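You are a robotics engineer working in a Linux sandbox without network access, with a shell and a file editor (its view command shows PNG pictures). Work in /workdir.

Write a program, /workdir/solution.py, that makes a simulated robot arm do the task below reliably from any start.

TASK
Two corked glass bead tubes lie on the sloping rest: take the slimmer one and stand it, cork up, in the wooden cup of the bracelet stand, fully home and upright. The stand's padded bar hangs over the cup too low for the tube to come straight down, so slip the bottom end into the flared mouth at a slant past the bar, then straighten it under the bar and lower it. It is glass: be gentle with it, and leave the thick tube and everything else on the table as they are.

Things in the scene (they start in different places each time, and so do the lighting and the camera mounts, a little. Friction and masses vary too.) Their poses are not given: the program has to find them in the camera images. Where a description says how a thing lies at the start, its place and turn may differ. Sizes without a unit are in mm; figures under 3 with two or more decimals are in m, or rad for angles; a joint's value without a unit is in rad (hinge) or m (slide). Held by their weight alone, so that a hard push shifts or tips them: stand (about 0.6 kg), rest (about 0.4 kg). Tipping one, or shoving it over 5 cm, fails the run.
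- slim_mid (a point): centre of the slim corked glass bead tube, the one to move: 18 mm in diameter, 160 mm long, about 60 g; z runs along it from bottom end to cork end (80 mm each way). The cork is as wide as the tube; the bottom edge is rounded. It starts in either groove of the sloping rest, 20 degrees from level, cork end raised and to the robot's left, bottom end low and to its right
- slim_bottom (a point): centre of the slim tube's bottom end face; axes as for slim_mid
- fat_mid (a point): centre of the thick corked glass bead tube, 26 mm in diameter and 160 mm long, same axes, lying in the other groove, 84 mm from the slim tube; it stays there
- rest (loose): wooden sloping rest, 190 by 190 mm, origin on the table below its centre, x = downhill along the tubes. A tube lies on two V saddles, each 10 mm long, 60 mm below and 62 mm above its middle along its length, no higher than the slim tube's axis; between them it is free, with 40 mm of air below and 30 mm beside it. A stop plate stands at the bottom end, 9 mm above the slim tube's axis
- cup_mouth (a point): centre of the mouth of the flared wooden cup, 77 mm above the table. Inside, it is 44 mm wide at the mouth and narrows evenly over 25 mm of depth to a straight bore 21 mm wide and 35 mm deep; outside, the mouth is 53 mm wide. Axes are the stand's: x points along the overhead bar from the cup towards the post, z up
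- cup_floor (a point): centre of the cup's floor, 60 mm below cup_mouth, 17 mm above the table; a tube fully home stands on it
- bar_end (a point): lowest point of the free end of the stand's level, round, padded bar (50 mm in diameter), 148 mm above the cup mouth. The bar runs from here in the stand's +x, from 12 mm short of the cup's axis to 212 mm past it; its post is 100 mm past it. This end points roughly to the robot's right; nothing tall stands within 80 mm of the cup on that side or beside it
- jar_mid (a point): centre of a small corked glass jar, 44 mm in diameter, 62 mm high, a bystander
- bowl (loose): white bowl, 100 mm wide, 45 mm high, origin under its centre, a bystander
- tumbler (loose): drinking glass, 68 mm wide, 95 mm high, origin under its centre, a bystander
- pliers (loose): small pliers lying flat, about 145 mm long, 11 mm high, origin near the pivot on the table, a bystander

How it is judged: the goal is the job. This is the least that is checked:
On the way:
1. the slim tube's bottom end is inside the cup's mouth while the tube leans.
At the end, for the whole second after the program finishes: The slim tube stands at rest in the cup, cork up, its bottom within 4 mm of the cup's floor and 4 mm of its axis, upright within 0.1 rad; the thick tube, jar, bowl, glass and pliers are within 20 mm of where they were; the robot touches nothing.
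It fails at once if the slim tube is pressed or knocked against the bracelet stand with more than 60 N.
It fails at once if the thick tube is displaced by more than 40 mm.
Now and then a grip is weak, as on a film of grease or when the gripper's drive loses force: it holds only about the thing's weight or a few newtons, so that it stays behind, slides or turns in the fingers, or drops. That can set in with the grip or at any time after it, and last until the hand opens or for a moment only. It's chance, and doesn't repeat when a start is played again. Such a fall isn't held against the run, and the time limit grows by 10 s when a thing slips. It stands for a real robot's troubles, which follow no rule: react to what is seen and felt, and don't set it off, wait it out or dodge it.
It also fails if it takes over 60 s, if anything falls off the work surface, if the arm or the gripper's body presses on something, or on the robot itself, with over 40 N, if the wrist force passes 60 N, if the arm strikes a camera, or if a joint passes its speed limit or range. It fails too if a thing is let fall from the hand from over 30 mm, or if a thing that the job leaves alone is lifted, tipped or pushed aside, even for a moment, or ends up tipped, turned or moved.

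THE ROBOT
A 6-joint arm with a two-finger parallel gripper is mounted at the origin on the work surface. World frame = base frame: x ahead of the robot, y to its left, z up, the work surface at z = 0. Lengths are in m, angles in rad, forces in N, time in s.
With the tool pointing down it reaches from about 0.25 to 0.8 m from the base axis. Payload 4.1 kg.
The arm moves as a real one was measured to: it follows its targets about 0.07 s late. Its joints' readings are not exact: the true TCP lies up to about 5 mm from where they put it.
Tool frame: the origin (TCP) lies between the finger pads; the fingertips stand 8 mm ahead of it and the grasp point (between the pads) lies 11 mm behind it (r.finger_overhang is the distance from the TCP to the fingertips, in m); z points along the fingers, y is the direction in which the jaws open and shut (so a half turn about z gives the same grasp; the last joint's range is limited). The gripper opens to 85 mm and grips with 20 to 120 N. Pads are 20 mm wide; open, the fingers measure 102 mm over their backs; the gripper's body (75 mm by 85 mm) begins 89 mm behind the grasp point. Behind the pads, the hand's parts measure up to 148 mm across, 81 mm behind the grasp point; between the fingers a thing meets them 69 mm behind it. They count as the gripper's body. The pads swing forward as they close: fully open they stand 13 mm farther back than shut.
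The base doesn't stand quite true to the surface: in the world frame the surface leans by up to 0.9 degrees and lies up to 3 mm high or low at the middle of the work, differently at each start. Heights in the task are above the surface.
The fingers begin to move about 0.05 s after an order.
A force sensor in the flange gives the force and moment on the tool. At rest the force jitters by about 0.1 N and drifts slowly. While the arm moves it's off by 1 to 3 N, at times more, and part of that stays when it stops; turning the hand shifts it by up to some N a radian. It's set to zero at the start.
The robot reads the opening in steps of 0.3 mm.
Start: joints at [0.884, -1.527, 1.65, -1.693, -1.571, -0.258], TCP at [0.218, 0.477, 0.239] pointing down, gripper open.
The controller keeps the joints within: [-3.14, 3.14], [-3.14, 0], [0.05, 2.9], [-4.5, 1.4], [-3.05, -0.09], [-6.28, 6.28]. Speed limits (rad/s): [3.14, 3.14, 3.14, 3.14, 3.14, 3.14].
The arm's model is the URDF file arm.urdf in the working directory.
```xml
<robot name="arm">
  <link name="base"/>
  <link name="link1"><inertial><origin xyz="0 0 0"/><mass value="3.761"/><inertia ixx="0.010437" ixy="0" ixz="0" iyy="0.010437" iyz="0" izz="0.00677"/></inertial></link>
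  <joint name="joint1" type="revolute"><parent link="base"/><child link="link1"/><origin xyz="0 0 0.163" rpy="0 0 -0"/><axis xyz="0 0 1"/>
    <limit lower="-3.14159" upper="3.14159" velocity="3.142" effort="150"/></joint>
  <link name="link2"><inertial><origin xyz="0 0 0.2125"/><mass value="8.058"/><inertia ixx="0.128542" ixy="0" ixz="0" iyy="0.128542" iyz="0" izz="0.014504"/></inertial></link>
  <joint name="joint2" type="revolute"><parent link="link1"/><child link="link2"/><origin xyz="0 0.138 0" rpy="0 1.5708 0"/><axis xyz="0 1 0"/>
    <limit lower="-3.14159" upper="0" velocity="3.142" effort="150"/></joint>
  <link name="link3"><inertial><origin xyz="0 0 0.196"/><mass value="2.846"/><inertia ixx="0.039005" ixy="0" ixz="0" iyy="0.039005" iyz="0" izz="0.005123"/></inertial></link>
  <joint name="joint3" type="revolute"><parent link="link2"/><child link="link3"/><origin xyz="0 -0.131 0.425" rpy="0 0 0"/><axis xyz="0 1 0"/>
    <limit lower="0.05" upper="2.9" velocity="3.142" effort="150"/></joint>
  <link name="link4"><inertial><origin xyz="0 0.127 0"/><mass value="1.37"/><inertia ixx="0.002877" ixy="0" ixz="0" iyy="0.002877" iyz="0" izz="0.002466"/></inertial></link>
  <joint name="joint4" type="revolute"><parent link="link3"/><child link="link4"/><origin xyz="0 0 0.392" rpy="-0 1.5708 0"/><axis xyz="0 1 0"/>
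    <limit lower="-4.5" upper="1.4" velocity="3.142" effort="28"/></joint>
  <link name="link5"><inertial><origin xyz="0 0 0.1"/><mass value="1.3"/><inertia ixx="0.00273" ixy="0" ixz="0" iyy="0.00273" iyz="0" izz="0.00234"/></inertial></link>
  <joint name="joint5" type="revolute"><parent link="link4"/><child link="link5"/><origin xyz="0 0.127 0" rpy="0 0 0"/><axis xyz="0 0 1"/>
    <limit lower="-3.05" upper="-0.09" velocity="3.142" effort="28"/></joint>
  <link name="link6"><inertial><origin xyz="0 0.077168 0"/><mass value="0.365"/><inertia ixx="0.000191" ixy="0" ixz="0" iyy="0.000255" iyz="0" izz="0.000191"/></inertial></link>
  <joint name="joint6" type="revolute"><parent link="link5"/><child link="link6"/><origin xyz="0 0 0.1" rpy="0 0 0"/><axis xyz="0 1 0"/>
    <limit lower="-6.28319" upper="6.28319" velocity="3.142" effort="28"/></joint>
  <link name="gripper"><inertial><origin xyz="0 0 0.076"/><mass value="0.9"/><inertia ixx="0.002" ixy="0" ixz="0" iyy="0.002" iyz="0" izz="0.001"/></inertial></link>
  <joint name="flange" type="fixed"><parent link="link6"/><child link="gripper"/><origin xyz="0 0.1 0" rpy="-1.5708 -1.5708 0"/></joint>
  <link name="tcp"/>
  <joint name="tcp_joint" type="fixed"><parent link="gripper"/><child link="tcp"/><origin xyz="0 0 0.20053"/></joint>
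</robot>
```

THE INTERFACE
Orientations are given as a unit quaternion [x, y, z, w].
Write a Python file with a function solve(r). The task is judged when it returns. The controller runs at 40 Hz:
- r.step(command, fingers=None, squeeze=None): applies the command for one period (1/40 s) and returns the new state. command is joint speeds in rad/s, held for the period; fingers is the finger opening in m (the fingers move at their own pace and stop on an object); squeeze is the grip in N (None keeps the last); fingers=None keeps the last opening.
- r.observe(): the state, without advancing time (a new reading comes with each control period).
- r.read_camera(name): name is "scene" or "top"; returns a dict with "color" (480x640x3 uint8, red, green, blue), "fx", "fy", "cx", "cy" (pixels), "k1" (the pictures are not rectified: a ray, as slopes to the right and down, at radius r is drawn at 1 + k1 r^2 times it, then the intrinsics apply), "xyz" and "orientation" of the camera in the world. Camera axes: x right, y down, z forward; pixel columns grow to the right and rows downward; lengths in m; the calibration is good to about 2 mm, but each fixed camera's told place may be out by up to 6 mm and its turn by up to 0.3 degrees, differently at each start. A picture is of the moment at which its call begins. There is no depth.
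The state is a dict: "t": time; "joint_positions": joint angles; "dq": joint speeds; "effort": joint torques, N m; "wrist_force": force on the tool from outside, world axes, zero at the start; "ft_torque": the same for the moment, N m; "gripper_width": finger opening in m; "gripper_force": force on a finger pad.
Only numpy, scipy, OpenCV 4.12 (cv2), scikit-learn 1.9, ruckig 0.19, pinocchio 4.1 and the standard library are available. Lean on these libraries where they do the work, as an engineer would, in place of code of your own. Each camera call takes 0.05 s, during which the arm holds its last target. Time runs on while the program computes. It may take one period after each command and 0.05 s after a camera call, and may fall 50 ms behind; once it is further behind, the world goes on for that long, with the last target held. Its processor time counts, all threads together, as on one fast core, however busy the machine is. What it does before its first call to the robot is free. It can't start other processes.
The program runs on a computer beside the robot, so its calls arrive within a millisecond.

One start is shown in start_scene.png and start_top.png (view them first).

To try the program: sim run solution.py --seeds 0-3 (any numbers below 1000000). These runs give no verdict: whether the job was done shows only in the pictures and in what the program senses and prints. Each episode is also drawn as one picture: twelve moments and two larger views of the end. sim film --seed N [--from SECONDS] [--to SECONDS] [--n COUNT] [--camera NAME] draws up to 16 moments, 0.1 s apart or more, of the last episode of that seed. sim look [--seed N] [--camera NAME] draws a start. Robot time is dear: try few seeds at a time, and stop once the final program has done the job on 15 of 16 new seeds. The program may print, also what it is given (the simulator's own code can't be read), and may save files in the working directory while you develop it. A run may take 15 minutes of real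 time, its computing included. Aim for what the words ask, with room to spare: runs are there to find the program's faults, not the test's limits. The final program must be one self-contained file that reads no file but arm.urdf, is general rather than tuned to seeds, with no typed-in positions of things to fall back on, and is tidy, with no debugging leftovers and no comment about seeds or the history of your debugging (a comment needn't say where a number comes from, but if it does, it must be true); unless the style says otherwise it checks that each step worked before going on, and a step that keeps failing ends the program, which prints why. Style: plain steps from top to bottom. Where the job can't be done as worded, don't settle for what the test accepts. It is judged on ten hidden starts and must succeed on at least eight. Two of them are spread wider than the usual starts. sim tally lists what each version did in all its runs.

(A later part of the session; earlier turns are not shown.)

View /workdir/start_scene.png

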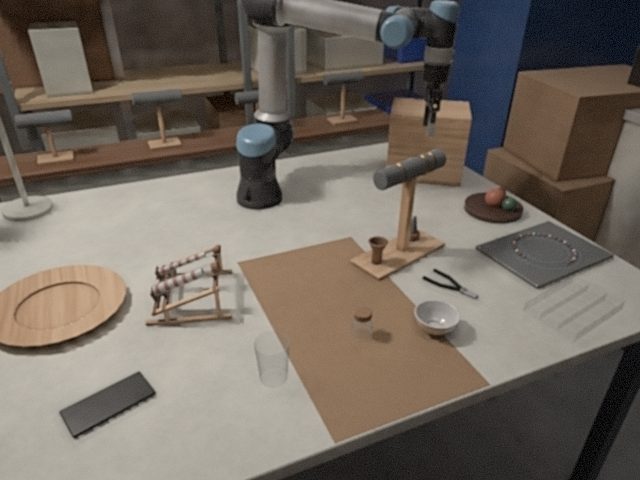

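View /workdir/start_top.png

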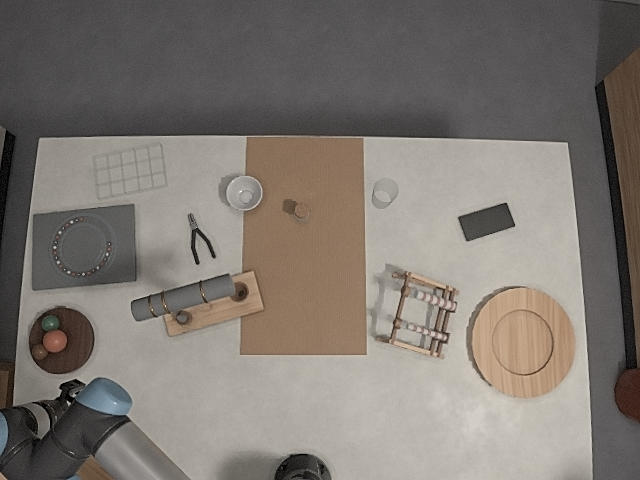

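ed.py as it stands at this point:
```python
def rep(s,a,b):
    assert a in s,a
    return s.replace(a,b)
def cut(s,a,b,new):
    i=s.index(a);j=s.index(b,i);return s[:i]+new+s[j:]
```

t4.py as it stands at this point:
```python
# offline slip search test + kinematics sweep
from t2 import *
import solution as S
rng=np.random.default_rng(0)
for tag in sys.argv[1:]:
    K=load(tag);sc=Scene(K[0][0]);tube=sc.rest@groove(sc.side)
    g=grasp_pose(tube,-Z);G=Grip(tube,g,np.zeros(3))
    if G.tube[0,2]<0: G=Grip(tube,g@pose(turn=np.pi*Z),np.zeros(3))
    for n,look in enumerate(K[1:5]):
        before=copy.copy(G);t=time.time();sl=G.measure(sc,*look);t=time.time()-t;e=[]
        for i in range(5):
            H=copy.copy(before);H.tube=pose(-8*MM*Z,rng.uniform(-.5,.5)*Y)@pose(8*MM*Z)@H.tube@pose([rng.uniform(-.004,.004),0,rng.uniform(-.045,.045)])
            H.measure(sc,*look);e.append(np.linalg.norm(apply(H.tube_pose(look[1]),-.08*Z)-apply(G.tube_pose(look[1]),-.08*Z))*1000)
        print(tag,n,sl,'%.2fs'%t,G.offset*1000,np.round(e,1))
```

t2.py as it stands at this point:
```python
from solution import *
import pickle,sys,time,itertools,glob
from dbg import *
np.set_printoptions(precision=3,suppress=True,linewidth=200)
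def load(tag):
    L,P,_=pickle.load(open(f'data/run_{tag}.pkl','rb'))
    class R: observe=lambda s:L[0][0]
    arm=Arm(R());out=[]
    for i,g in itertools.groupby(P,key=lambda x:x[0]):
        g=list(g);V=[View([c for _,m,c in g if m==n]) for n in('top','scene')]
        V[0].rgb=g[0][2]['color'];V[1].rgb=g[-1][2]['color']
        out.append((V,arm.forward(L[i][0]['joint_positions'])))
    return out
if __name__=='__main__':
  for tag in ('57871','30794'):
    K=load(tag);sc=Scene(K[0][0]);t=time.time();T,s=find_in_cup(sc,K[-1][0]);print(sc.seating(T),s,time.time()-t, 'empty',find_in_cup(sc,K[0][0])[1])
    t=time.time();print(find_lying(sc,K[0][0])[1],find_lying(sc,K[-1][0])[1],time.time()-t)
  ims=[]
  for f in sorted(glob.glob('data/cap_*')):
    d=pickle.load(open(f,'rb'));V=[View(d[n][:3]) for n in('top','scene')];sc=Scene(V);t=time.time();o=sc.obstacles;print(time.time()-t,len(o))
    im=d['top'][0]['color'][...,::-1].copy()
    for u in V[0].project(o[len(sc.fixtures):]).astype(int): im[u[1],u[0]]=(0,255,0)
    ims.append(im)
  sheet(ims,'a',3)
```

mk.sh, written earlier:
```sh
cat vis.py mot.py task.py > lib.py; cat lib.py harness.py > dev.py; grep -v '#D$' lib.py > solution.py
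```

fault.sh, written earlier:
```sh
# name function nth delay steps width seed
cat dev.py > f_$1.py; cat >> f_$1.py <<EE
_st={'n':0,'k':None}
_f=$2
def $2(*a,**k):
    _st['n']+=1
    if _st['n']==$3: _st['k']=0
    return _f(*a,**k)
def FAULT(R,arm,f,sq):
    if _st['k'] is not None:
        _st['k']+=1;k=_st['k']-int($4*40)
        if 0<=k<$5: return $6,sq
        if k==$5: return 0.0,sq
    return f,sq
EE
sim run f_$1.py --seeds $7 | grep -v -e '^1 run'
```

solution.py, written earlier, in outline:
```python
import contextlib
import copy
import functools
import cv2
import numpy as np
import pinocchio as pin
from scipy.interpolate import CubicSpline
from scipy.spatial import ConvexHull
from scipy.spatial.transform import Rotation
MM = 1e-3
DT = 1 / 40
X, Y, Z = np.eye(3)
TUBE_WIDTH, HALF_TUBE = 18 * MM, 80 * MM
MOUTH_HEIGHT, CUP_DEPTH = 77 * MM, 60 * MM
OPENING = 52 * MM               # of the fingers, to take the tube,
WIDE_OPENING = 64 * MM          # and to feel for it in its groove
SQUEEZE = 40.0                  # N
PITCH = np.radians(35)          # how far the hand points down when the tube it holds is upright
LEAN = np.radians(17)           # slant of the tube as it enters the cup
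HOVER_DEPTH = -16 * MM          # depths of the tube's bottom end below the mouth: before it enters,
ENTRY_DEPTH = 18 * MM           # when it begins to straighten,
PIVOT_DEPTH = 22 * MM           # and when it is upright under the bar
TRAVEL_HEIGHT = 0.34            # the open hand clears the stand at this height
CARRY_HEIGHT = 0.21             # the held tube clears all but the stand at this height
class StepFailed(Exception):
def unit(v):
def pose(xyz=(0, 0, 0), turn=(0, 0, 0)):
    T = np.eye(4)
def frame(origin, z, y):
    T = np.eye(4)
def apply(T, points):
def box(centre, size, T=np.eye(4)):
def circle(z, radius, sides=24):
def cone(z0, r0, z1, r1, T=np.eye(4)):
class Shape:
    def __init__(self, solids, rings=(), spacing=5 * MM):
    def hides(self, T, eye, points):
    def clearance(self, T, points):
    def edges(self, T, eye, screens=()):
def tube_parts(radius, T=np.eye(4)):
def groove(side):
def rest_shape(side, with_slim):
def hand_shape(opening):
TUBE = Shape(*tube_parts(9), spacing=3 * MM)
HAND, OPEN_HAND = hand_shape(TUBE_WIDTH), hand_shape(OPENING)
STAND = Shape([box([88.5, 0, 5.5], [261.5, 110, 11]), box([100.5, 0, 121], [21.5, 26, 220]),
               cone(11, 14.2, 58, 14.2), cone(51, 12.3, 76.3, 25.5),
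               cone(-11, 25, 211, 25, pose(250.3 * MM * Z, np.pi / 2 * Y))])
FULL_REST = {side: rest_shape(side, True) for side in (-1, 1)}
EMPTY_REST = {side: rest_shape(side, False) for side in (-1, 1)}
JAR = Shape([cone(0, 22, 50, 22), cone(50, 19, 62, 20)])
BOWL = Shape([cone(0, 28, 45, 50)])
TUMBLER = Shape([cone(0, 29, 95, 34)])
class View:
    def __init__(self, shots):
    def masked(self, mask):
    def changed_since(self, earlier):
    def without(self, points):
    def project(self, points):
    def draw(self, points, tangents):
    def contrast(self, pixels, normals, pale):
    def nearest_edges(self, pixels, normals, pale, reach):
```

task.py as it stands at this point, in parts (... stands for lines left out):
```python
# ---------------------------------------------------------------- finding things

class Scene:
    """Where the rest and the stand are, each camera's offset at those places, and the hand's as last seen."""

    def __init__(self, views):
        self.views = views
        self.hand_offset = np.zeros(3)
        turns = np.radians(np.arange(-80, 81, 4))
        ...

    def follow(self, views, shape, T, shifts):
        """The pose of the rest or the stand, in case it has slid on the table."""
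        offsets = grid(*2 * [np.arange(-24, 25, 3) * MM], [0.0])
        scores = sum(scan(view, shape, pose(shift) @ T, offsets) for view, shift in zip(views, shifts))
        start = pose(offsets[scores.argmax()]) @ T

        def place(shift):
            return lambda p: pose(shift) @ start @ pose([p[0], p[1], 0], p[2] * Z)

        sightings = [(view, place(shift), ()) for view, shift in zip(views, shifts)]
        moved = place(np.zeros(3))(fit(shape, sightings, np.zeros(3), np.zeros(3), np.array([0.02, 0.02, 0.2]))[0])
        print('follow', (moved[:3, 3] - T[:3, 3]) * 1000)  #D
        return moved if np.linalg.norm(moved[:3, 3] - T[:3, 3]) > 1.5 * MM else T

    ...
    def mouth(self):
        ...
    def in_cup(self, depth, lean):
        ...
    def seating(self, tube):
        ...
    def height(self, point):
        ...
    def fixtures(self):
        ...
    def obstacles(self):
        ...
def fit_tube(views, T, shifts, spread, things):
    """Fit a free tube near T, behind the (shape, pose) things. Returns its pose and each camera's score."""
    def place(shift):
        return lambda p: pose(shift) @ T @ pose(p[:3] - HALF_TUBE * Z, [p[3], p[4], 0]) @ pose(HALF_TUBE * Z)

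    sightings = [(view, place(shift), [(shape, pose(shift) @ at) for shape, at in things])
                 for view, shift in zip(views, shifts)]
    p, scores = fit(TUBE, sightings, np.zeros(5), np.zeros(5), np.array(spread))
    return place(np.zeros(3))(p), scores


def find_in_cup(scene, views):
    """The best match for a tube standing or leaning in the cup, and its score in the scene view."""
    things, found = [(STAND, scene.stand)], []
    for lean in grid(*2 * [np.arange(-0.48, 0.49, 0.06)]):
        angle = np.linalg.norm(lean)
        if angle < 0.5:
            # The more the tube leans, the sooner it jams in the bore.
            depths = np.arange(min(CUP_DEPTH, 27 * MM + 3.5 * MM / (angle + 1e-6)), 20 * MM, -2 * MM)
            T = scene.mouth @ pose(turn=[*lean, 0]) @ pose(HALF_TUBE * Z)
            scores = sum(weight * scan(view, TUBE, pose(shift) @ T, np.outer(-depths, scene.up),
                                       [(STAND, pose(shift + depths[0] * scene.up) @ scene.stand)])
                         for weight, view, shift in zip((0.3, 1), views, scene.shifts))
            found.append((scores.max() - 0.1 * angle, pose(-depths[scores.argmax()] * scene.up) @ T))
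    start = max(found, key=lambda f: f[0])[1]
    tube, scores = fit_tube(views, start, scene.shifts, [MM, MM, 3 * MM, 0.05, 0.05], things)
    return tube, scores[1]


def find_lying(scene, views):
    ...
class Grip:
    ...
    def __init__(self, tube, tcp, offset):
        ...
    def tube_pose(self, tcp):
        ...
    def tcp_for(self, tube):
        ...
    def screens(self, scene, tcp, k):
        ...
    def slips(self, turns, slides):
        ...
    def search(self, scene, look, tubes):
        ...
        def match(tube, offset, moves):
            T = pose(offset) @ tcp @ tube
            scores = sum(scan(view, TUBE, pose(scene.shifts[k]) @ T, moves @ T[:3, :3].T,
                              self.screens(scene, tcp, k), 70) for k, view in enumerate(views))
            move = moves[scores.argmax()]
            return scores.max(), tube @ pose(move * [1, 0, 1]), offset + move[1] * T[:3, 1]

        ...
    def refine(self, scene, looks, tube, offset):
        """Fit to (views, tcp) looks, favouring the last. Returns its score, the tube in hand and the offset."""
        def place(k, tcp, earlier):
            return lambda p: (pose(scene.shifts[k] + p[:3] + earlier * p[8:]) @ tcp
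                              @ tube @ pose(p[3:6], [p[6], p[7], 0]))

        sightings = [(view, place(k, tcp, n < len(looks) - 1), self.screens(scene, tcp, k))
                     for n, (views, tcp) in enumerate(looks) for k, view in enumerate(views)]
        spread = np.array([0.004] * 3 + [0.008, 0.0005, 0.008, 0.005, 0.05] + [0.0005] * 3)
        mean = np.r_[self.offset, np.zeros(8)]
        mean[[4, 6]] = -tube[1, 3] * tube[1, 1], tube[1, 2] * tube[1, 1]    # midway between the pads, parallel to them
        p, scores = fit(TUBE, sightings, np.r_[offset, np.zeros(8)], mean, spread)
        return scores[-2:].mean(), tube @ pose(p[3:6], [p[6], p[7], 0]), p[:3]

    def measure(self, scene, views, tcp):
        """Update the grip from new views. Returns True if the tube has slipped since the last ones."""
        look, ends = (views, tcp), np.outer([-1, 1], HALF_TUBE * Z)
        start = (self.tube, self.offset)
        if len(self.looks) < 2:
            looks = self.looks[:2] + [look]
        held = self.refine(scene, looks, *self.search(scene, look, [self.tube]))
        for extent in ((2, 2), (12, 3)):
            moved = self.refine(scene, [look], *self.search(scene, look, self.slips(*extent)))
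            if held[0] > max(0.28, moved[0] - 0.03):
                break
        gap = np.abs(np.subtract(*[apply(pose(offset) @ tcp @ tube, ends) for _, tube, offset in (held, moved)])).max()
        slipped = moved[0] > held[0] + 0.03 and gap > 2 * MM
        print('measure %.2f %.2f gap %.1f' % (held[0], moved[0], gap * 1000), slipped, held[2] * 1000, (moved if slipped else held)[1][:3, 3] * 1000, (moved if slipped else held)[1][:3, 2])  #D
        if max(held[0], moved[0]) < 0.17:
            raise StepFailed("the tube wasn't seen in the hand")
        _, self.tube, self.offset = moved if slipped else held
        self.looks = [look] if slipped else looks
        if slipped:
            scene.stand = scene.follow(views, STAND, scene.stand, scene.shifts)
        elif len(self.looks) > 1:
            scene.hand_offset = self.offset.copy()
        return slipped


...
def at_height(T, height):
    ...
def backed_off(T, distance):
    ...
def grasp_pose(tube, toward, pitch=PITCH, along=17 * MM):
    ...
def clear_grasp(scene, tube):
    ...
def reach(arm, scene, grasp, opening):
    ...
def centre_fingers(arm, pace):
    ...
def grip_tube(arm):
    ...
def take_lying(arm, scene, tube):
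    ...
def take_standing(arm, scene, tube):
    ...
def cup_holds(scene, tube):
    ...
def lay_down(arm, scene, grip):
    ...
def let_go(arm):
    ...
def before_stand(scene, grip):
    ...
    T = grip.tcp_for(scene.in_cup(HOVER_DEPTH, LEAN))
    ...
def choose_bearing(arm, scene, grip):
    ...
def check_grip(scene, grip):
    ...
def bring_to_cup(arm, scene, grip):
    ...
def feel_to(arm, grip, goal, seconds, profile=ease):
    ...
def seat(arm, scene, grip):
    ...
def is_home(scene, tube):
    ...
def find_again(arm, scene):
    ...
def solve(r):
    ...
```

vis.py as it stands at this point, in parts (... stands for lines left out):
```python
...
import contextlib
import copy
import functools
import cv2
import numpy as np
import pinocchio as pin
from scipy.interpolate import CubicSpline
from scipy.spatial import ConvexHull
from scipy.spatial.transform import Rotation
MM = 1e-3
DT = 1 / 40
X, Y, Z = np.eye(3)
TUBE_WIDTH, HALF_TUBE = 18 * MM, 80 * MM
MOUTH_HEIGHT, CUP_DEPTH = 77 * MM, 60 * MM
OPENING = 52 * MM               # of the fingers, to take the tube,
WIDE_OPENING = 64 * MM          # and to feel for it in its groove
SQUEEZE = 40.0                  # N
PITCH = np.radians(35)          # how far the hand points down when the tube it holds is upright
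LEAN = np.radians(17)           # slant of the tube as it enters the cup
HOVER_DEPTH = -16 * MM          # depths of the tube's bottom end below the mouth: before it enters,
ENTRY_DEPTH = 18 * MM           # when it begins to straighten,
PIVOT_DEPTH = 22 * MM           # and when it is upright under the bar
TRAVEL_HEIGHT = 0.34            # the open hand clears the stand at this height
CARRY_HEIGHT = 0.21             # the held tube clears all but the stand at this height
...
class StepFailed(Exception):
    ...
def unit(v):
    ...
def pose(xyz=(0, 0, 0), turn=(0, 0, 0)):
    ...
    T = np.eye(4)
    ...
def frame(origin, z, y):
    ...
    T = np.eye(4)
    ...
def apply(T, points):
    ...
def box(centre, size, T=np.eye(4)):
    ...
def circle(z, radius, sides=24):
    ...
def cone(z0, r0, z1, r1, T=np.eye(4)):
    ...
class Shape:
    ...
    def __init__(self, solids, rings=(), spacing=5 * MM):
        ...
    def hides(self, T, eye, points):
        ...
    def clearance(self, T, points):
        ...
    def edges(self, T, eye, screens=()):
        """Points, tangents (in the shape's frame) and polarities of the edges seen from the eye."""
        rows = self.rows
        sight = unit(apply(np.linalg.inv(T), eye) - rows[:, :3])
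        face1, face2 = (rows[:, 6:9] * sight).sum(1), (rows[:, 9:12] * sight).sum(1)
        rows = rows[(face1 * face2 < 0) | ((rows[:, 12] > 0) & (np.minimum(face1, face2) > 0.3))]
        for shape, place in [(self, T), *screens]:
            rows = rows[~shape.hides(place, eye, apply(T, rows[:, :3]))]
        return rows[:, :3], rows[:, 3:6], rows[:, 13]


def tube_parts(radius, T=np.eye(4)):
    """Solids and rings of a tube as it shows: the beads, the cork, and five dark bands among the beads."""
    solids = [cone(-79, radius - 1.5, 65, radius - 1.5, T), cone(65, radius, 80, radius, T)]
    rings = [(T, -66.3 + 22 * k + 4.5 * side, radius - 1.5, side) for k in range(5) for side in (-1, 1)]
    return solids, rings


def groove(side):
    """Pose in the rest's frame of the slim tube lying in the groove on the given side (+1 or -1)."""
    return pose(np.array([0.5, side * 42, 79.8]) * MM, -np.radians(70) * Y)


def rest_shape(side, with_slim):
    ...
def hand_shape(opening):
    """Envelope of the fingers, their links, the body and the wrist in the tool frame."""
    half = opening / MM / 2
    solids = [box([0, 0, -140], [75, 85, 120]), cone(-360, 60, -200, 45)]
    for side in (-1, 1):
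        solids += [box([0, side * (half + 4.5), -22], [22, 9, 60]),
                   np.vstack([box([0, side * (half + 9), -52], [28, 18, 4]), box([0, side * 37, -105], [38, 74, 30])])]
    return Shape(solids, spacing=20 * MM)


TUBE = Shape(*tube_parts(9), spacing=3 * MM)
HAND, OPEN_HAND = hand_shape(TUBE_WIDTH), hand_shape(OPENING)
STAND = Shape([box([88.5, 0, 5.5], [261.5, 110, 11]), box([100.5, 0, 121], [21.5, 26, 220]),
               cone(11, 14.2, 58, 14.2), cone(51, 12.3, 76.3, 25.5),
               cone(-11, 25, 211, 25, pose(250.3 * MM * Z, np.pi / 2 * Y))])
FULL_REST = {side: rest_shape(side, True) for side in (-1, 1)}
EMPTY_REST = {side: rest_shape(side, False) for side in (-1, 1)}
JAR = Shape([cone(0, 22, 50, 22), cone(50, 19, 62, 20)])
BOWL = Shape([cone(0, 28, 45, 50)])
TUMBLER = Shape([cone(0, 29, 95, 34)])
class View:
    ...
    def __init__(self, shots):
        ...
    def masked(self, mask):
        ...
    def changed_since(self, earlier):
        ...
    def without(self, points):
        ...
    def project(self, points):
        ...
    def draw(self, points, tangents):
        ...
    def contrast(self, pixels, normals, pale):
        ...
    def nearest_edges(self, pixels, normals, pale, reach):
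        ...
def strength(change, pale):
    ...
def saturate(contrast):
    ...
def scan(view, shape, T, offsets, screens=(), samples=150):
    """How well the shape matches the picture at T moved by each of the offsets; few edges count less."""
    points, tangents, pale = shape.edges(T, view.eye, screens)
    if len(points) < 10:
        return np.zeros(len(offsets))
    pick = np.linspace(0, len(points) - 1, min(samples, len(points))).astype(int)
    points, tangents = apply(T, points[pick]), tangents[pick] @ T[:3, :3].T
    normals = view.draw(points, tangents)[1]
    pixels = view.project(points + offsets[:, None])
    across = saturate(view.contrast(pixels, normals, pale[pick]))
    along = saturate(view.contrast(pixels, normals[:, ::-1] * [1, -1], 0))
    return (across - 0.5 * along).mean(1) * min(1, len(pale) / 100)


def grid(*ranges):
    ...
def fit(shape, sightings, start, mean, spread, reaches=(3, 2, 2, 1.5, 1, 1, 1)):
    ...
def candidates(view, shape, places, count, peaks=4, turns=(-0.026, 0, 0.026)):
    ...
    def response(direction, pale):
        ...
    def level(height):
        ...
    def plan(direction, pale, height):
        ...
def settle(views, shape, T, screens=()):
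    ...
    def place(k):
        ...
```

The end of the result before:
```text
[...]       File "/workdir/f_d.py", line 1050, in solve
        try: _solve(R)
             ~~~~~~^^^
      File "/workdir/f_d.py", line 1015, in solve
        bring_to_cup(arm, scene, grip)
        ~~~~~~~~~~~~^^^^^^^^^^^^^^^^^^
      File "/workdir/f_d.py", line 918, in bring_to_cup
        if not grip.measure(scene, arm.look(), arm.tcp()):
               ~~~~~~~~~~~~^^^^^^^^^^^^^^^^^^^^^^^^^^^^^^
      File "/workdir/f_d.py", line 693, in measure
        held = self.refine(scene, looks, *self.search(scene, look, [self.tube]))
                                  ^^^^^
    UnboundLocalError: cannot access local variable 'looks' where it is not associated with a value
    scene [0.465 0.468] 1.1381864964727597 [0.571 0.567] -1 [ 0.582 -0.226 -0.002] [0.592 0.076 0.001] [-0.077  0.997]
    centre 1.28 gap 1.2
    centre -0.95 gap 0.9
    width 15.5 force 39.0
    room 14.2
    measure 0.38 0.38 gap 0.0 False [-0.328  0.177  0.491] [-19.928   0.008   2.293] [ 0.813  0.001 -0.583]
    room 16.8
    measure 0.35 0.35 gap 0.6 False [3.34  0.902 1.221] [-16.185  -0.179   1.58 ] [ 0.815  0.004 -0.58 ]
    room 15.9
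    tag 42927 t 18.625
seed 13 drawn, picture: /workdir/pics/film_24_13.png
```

```bash
cd /workdir; python3 - <<'E'
from ed import *
s=open('task.py').read()
s=cut(s,"        start = (self.tube, self.offset)\n","        held = self.refine","        looks = self.looks[:2] + [look]\n")
open('task.py','w').write(s)
E
sh mk.sh; sed -n '/def measure/,/return slipped/p' task.py; export OMP_NUM_THREADS=1; python3 t4.py 50848 && (sh fault.sh a bring_to_cup 1 1.4 16 0.03 10;  sh fault.sh c feel_to 1 1.0 10 0.021 12; sh fault.sh d feel_to 2 0.7 40 0.03 13) | grep -v room
```

```text
    def measure(self, scene, views, tcp):
        """Update the grip from new views. Returns True if the tube has slipped since the last ones."""
        look, ends = (views, tcp), np.outer([-1, 1], HALF_TUBE * Z)
        looks = self.looks[:2] + [look]
        held = self.refine(scene, looks, *self.search(scene, look, [self.tube]))
        for extent in ((2, 2), (12, 3)):
            moved = self.refine(scene, [look], *self.search(scene, look, self.slips(*extent)))
            if held[0] > max(0.28, moved[0] - 0.03):
                break
        gap = np.abs(np.subtract(*[apply(pose(offset) @ tcp @ tube, ends) for _, tube, offset in (held, moved)])).max()
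        slipped = moved[0] > held[0] + 0.03 and gap > 2 * MM
        print('measure %.2f %.2f gap %.1f' % (held[0], moved[0], gap * 1000), slipped, held[2] * 1000, (moved if slipped else held)[1][:3, 3] * 1000, (moved if slipped else held)[1][:3, 2])  #D
        if max(held[0], moved[0]) < 0.17:
            raise StepFailed("the tube wasn't seen in the hand")
        _, self.tube, self.offset = moved if slipped else held
        self.looks = [look] if slipped else looks
        if slipped:
            scene.stand = scene.follow(views, STAND, scene.stand, scene.shifts)
        elif len(self.looks) > 1:
            scene.hand_offset = self.offset.copy()
        return slipped
50848 0 False 0.21s [ 0.057 -0.592 -1.27 ] [0.  0.  0.4 0.  0.1]
50848 1 False 0.22s [ 2.16  -0.366 -0.167] [0.9 1.5 1.3 1.4 1.2]
50848 2 False 0.18s [ 2.501 -0.15   0.158] [2.1 2.1 2.1 3.2 2.1]
50848 3 False 0.19s [ 2.682  0.289 -0.005] [2.5 1.9 2.5 2.1 2.3]
seed 10: ran (47.98 s, 4.91 s of it while the program computed)
  peaks (forces smoothed over 0.04 s; joint_speed as a share of its limit): {'wrist_N': 17.35, 'joint_speed': 0.65}
  printed:
    scene [0.445 0.411] 1.0745028318777068 [0.53  0.545] 1 [ 0.512 -0.209 -0.001] [0.568 0.123 0.001] [-0.254  0.967]
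    centre 0.84 gap 3.2
    centre -0.93 gap 1.2
    width 15.5 force 39.0
    Step failed at 13.8 s: the tube slipped out of the fingers.
    follow [-0.097  0.012  0.001]
    follow [-1.143  0.096  0.01 ]
    find 0.13763476391470106 0.40557695411087485 [ 0.528 -0.001  0.009] [-0.657  0.754  0.003] 19.575
    touch -0.011916548642538799
    width 14.1 force 40.3
    measure 0.37 0.37 gap 0.1 False [-0.098 -0.096  0.067] [-19.265   0.001  17.677] [ 0.857  0.    -0.515]
    measure 0.42 0.42 gap 0.4 False [0.671 0.317 0.481] [-18.32   -0.193  17.2  ] [ 0.86  -0.001 -0.51 ]
    measure 0.44 0.44 gap 0.5 False [0.964 0.481 0.517] [-18.417  -0.169  17.343] [ 0.862  0.    -0.507]
    measure 0.41 0.42 gap 1.8 False [1.218 0.747 0.589] [-18.215  -0.184  17.012] [ 0.86 -0.   -0.51]
    seat 0.017606939300971264 0.000384465407248621 0.2555729641430681
    contact [-0.466 -0.19   3.57 ] 57 89
    floor 0.060293581996171366
    final 0.3501363352693663
    home? 59.5 0.1 0.007
    The slim tube stands in the cup.
    tag 80676 t 46.25
seed 10 drawn, picture: /workdir/pics/film_25_10.png
seed 12: ran (59.53 s, 7.36 s of it while the program computed)
  peaks (forces smoothed over 0.04 s; joint_speed as a share of its limit): {'wrist_N': 13.58, 'joint_speed': 0.65}
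  printed:
    scene [0.467 0.427] 1.108095251853062 [0.564 0.544] -1 [ 0.446 -0.232 -0.004] [ 0.489  0.118 -0.002] [-0.139  0.99 ]
    centre 0.69 gap 7.1
    centre -0.77 gap 0.9
    width 15.8 force 39.3
    measure 0.40 0.40 gap 0.0 False [-5.891  2.21  -0.136] [-20.629  -0.001  -3.946] [ 0.82   0.003 -0.572]
    measure 0.37 0.37 gap 0.8 False [-2.698  2.844  0.183] [-17.401   0.019  -4.897] [ 0.819  0.004 -0.574]
    measure 0.38 0.38 gap 1.8 False [-3.258  2.86  -0.164] [-18.      0.065  -5.137] [ 0.817  0.005 -0.576]
    measure 0.31 0.35 gap 8.0 True [-1.336  5.66   3.953] [-21.829   0.05  -21.436] [ 0.748 -0.005 -0.664]
    follow [-0.155 -0.389  0.001]
    seat 0.012520121525260164 0.009274913781622849 0.3639537684586506
    contact [ 0.729 -2.148  3.701] 15 41
    measure 0.34 0.34 gap 0.3 False [-0.361  2.445  0.665] [-22.011  -0.002 -21.816] [ 0.752 -0.006 -0.659]
    seat 0.013144312349626902 0.009020828435359228 0.3577646819634741
    contact [ 0.196 -1.847  3.548] 9 41
    measure 0.34 0.33 gap 0.6 False [-0.503  2.204  0.574] [-21.74   -0.003 -21.355] [ 0.754 -0.009 -0.656]
    seat 0.013212984090426011 0.008826710938657367 0.3541007403858127
    contact [ 0.276 -2.169  4.625] 10 41
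    measure 0.33 0.33 gap 1.2 False [0.152 1.779 0.831] [-21.702  -0.006 -21.438] [ 0.756 -0.006 -0.655]
    seat 0.01296596423757393 0.00938468716207285 0.351512995066539
    contact [-0.141 -1.734  3.809] 9 41
    Step failed at 24.9 s: the tube wouldn't go down to the cup's floor.
    contact [ 0.079 -2.281  4.363] 8 33
    touch -0.014236059703447657
    width 14.1 force 40.2
    measure 0.35 0.40 gap 17.4 True [-0.191  1.287 -1.179] [-34.958  -0.031  29.219] [ 0.853  0.002 -0.521]
    follow [26.919 -7.227  0.034]
    measure 0.40 0.40 gap 0.8 False [-2.823  1.203  0.328] [-37.521  -0.762  28.83 ] [ 0.852  0.005 -0.524]
    measure 0.41 0.41 gap 0.6 False [-2.867  1.328  0.499] [-37.922  -0.933  28.735] [ 0.851  0.005 -0.526]
    measure 0.35 0.35 gap 1.0 False [-3.176  0.757  0.383] [-38.104  -0.873  29.141] [ 0.853  0.005 -0.522]
    seat 0.01851287013415774 0.0006002620001356431 0.24841983994694253
    floor 0.06469051019352191
    measure 0.22 0.22 gap 1.8 False [-2.876 -0.42   0.942] [-38.148  -0.931  30.331] [ 0.849  0.004 -0.529]
    seat 0.06513370166092068 0.0003679228969295498 0.0073264818341779074
    final 0.3459546826148084
    home? 63.9 0.6 0.023
    The slim tube stands in the cup.
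    tag 38287 t 57.8
seed 12 drawn, picture: /workdir/pics/film_26_12.png
seed 13: ran (29.45 s, 4.6 s of it while the program computed)
  peaks (forces smoothed over 0.04 s; joint_speed as a share of its limit): {'wrist_N': 6.24, 'joint_speed': 0.65}
  printed:
    scene [0.465 0.468] 1.1381864964727597 [0.571 0.567] -1 [ 0.582 -0.226 -0.002] [0.592 0.076 0.001] [-0.077  0.997]
    centre 1.26 gap 1.2
    centre -1.00 gap 0.9
    width 15.5 force 39.0
    measure 0.38 0.38 gap 0.0 False [-0.328  0.19   0.529] [-19.936   0.009   2.295] [ 0.813  0.001 -0.582]
    measure 0.35 0.35 gap 0.7 False [3.251 0.915 1.265] [-16.297  -0.197   1.626] [ 0.816  0.004 -0.578]
    measure 0.42 0.42 gap 0.8 False [2.748 1.215 0.971] [-16.905  -0.337   1.31 ] [ 0.818  0.006 -0.575]
    measure 0.38 0.39 gap 1.2 False [3.334 1.222 1.1  ] [-16.425  -0.364   1.137] [ 0.815  0.    -0.58 ]
    seat 0.017274410912541505 0.0010697158368539945 0.2582234129701791
    contact [ 0.757 -0.012  4.235] 11 65
    measure 0.19 0.18 gap 66.3 False [ 3.534 -1.711  1.68 ] [-9.449  0.509 -1.467] [ 0.822  0.    -0.569]
    seat 0.01442854880223586 0.002360618919774708 0.013203293734802096
    contact [-0.223 -0.738  3.729] 12 41
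    measure 0.20 0.24 gap 45.1 True [ 3.856 -3.206  2.196] [-46.426  -0.018  24.162] [ 0.811 -0.    -0.585]
    follow [ 0.114 -0.101 -0.   ]
    seat 0.05966111683062433 0.0007945177895308147 0.008867124078228995
    final 0.4105895485157157
    home? 60.0 0.5 0.024
    The slim tube stands in the cup.
    tag 42927 t 27.7583
seed 13 drawn, picture: /workdir/pics/film_27_13.png
```

```bash
cd /workdir; cat > t8.py <<'E'
from t2 import *
ims=[]
for tag,n in(('38287',4),('42927',5)):
    K=load(tag);sc=Scene(K[0][0]);tube=sc.rest@groove(sc.side)
    g=grasp_pose(tube,-Z);G=Grip(tube,g,np.zeros(3))
    if G.tube[0,2]<0: G=Grip(tube,g@pose(turn=np.pi*Z),np.zeros(3))
    for look in K[1:n+1]: G.measure(sc,*look)
    print('est',np.array(sc.seating(G.tube_pose(look[1]))))
    for j in(1,0,-1,-2):
        s,t,o=G.refine(sc,[look],*G.search(sc,look,[G.tube@pose(.022*j*Z)]));TT=pose(o)@look[1]@t;print(j,s,np.array(sc.seating(TT)))
        if j in(0,-1 if n==4 else -2):
          for k in(0,1):
            sh=pose(sc.shifts[k]);v=look[0][k];c=v.project(apply(sh@look[1],-.03*Z));s=480/80
            im=cv2.warpAffine(np.ascontiguousarray(v.rgb[...,::-1]),np.array([[s,0,240-s*c[0]],[0,s,240-s*c[1]]]),(480,480),flags=cv2.INTER_CUBIC)
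            scr=G.screens(sc,look[1],k)
            for shp,P,sr,col in((TUBE,sh@TT,scr,(0,255,0)),(*scr[0],(),(255,255,0))):
                E=shp.edges(P,v.eye,sr)[0]
                if shp is TUBE: print('   ',len(E),scan(v,TUBE,P,np.zeros((1,3)),sr,1000))
                for u in v.project(apply(P,E)): cv2.circle(im,tuple(int(round(x)) for x in (u-c)*s+240),1,col,-1)
            ims.append(im)
sheet(ims,'a')
E
python3 t8.py
```

View /workdir/pics/a.png

```text
est [0.012 0.009 0.365]
1 0.3171666445602246 [-0.005  0.017  0.313]
0 0.3382998135637025 [0.013 0.009 0.364]
    88 [0.39]
    112 [0.287]
-1 0.33286473824784185 [0.032 0.004 0.381]
    80 [0.341]
    99 [0.325]
-2 0.2900634358206907 [0.052 0.007 0.37 ]
est [0.014 0.002 0.009]
1 0.18820522909401177 [-0.008  0.002  0.014]
0 0.19208232825453248 [0.011 0.009 0.034]
    40 [0.124]
    138 [0.26]
-1 0.20728680692410897 [0.037 0.001 0.015]
-2 0.22001786786155697 [0.06  0.003 0.045]
    18 [0.06]
    99 [0.38]
```

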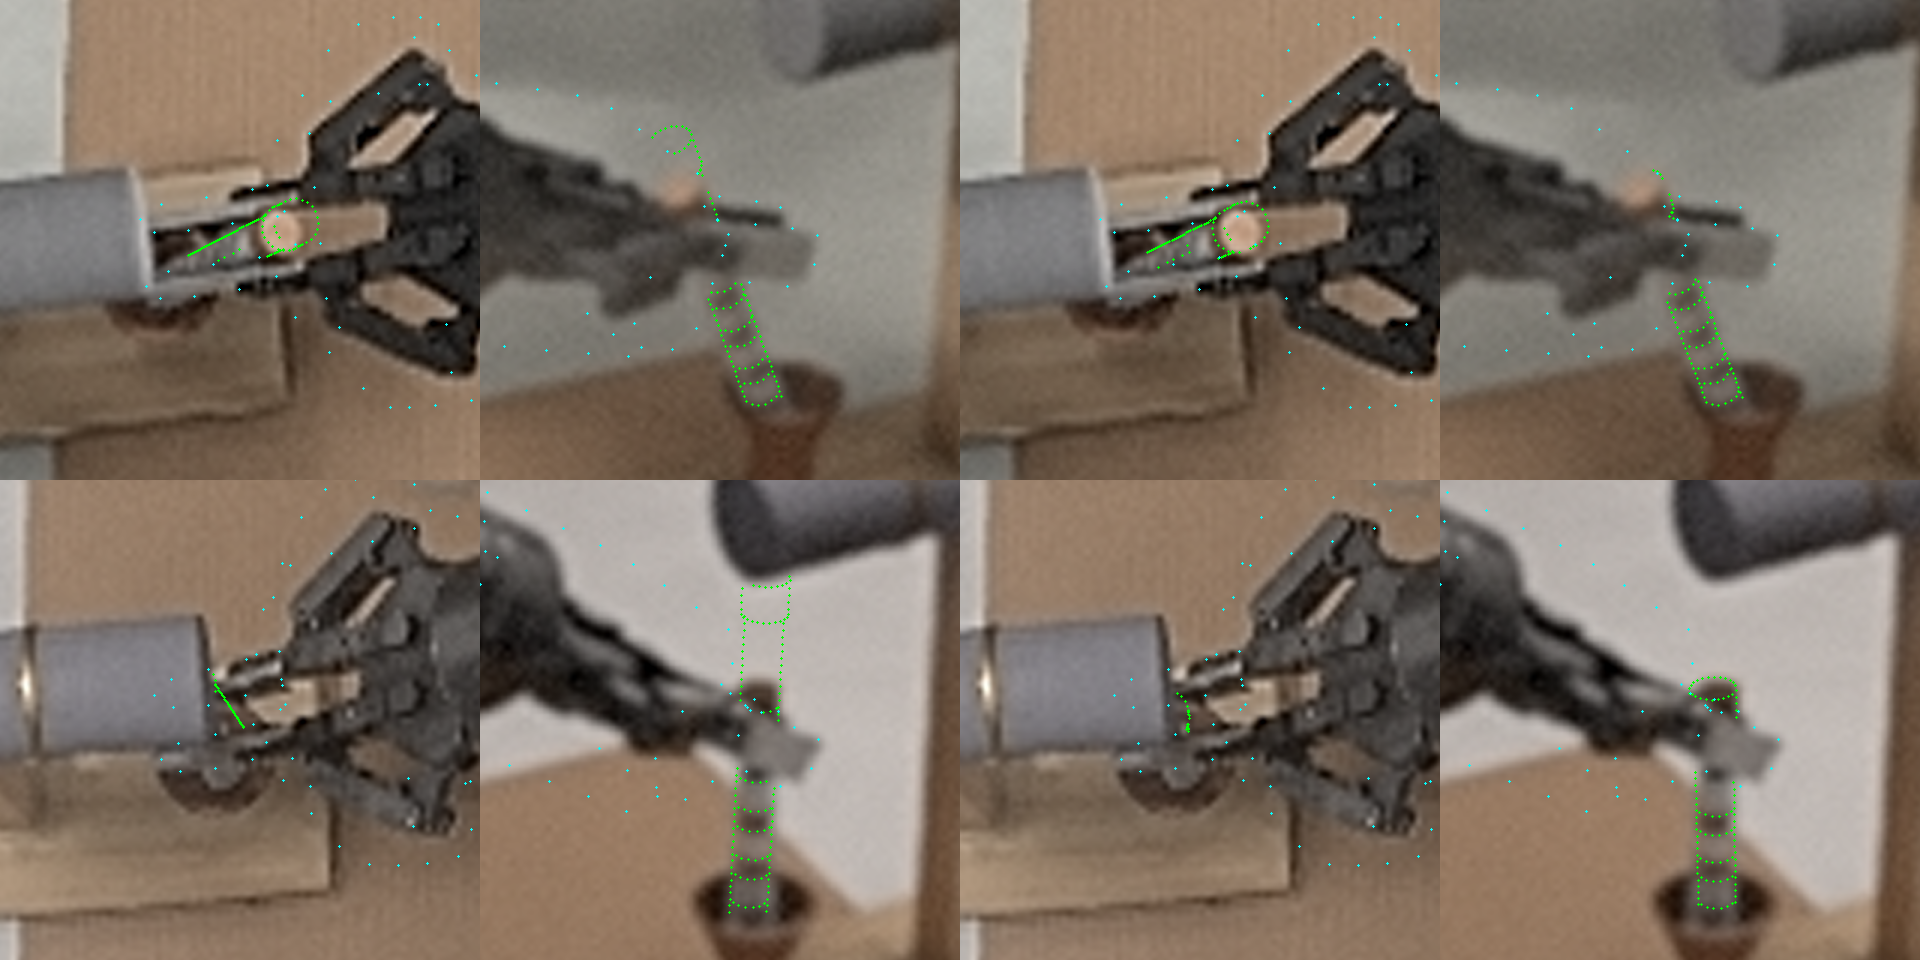

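```bash
cd /workdir; python3 - <<'E'
from ed import *
s=open('vis.py').read()
s=rep(s,"""        rows = rows[(face1 * face2 < 0) | ((rows[:, 12] > 0) & (np.minimum(face1, face2) > 0.3))]
""","""        shown = (face1 * face2 < 0) | ((rows[:, 12] > 0) & (np.minimum(face1, face2) > 0.3))

        # Thin out foreshortened edges, so that each counts by its length in the picture.
        length = np.linalg.norm(np.cross(rows[shown, 3:6], sight[shown]), axis=1)
        rows = rows[shown][np.diff(np.round(np.cumsum(length)), prepend=0) > 0]
""")
s=rep(s,"len(pale) / 100","len(pale) / 80")
s=cut(s,"    solids = [box([0, 0, -140]","    return Shape(solids, spacing=20",'''    solids = [box([0, 0, -150], [75, 85, 100]), cone(-360, 60, -200, 45)]
    for side in (-1, 1):
        links = [box([0, side * (half + 9), -52], [24, 18, 4]), box([0, side * 70, -95], [20, 8, 16]),
                 box([0, side * 20, -100], [38, 40, 30])]
        solids += [box([0, side * (half + 4.5), -22], [22, 9, 60]), np.vstack(links)]
''')
s=rep(s,"TUBE = Shape(*tube_parts(9), spacing=3 * MM)\n","TUBE = slim_shape()\n")
s=rep(s,"def groove(side)",'''def slim_shape():
    """The slim tube. Its cork counts twice, being the one mark that doesn't repeat along it."""
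    (beads, cork), rings = tube_parts(9)
    return Shape([beads, cork, cork], rings, spacing=3 * MM)


def groove(side)''')
open('vis.py','w').write(s)
s=open('task.py').read()
s=rep(s,'''            scores = sum(scan(view, TUBE, pose(scene.shifts[k]) @ T, moves @ T[:3, :3].T,
                              self.screens(scene, tcp, k), 70) for k, view in enumerate(views))
''','''            scores = TRUST @ [scan(view, TUBE, pose(scene.shifts[k]) @ T, moves @ T[:3, :3].T,
                                   self.screens(scene, tcp, k), 70) for k, view in enumerate(views)]
''')
s=rep(s,"return scores[-2:].mean(), tube","return TRUST @ scores[-2:], tube")
s=rep(s,'''            scores = sum(weight * scan(view, TUBE, pose(shift) @ T, np.outer(-depths, scene.up),
                                       [(STAND, pose(shift + depths[0] * scene.up) @ scene.stand)])
                         for weight, view, shift in zip((0.3, 1), views, scene.shifts))
''','''            scores = TRUST @ [scan(view, TUBE, pose(shift) @ T, np.outer(-depths, scene.up),
                                   [(STAND, pose(shift + depths[0] * scene.up) @ scene.stand)])
                              for view, shift in zip(views, scene.shifts)]
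''')
s=rep(s,"class Scene:","TRUST = np.array([0.3, 0.7])    # in the top and scene views of a raised tube, which the top camera sees nearly end-on\n\n\nclass Scene:")
s=cut(s,"        offsets = grid(*2 * [np.arange(-24, 25, 3) * MM], [0.0])","        def place(shift)",'''        offsets, found = grid(*2 * [np.arange(-40, 41, 4) * MM], [0.0]), []
        for turn in np.arange(-0.24, 0.25, 0.04):
            turned = T @ pose(turn=turn * Z)
            scores = sum(scan(view, shape, pose(shift) @ turned, offsets, (), 100) for view, shift in zip(views, shifts))
            found.append((scores.max(), pose(offsets[scores.argmax()]) @ turned))
        start = max(found, key=lambda f: f[0])[1]

''')
s=rep(s,"        return moved if np.linalg.norm(moved[:3, 3] - T[:3, 3]) > 1.5 * MM else T","        return moved if np.linalg.norm(moved[:3, 3] - T[:3, 3]) > 1.5 * MM or moved[:3, 0] @ T[:3, 0] < 0.9997 else T")
open('task.py','w').write(s)
E
sh mk.sh; cat > t9.py <<'E'
from t2 import *
import solution as S
for f in sorted(glob.glob('data/run_*')):
    tag=f[-9:-4];K=load(tag);V=K[0][0];sc=Scene(V)
    m=[settle(V,FULL_REST[s*sc.side],pose(sc.rest_shifts[0])@sc.rest)[2].sum() for s in(1,-1)]
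    T,s=find_in_cup(sc,K[-1][0])
    print(tag,np.array(m),settle(V,STAND,pose(sc.shifts[0])@sc.stand)[2],np.array(sc.seating(T))*1000,'%.2f empty %.2f'%(s,find_in_cup(sc,V)[1]))
E
export OMP_NUM_THREADS=1; python3 t4.py 50848 32034 91871 > o4 & python3 t9.py >o2 & python3 t8.py; wait; cat o4 o2
```

```text
est [0.035 0.004 0.404]
1 0.32499598930540124 [0.031 0.005 0.413]
0 0.3720502570560458 [0.035 0.003 0.398]
    81 [0.403]
    105 [0.359]
-1 0.3202439258871408 [0.05  0.009 0.416]
    72 [0.298]
    83 [0.33]
-2 0.29351102436938104 [0.077 0.015 0.359]
est [0.064 0.006 0.056]
1 0.24990373265290064 [0.056 0.007 0.072]
0 0.29972054426831146 [0.064 0.007 0.061]
    17 [0.075]
    86 [0.396]
-1 0.24446623081908603 [0.082 0.006 0.068]
-2 0.2900909263446568 [0.115 0.011 0.115]
    14 [0.046]
    86 [0.395]
50848 0 False 0.24s [-0.073 -0.459 -1.084] [0.1 0.  0.1 0.2 0. ]
50848 1 False 0.23s [ 1.494 -0.377  0.073] [6.9 0.7 1.1 0.6 0.8]
50848 2 False 0.19s [ 1.845 -0.134  0.598] [3.2 3.2 2.7 2.9 3.3]
50848 3 False 0.19s [ 1.773 -0.4    0.429] [1.9 2.2 2.1 2.1 2.3]
32034 0 False 0.23s [ 0.194 -0.31  -0.545] [0.1 0.3 0.1 0.3 0.1]
32034 1 False 0.23s [-0.139  0.119  0.057] [ 1.4 15.   1.5  0.8  1.2]
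32034 2 False 0.19s [-0.804  0.161 -0.078] [1.2 0.5 0.6 0.7 0.6]
32034 3 False 0.20s [-0.729 -0.411  0.044] [0.8 0.8 1.2 0.7 0.8]
91871 0 False 0.23s [ 0.093 -1.704 -5.56 ] [0.3 0.6 0.6 0.1 0.6]
91871 1 False 0.24s [-1.848 -1.492 -3.507] [2.5 3.8 2.7 3.6 2.6]
91871 2 False 0.20s [-1.984 -1.595 -2.937] [1.  0.3 0.4 0.6 0.6]
91871 3 False 0.21s [-1.112 -1.387 -3.117] [2.1 2.7 3.  2.8 2.2]
09947 [0.946 0.844] [0.525 0.517] [58.518  0.103 17.632] 0.42 empty 0.15
13522 [0.965 0.822] [0.562 0.551] [59.072  0.968  8.729] 0.44 empty 0.08
30794 [0.934 0.828] [0.526 0.566] [57.81   0.33  11.747] 0.41 empty 0.13
32034 [0.923 0.741] [0.602 0.57 ] [57.676  0.474  6.105] 0.38 empty 0.18
38287 [0.91  0.807] [0.586 0.548] [ 34.076   1.456 432.505] 0.24 empty 0.00
42927 [0.954 0.849] [0.582 0.567] [59.993  0.499 30.092] 0.43 empty -0.00
49167 [0.924 0.844] [0.619 0.541] [58.101  0.682  8.664] 0.36 empty -0.00
50848 [0.929 0.858] [0.586 0.519] [ 53.931   0.67  124.025] 0.34 empty 0.05
57871 [0.855 0.657] [0.592 0.56 ] [57.931  0.556 18.935] 0.40 empty 0.11
72341 [0.878 0.767] [0.601 0.544] [59.784  0.441  3.937] 0.36 empty 0.09
73655 [0.931 0.832] [0.608 0.581] [59.802  0.443 37.301] 0.45 empty 0.08
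80676 [0.867 0.75 ] [0.56  0.547] [59.75   0.408 19.377] 0.39 empty -0.03
91871 [0.947 0.825] [0.554 0.559] [58.004  0.468  8.261] 0.44 empty 0.09
94123 [0.938 0.85 ] [0.583 0.524] [58.505  0.357 22.743] 0.39 empty 0.08
```

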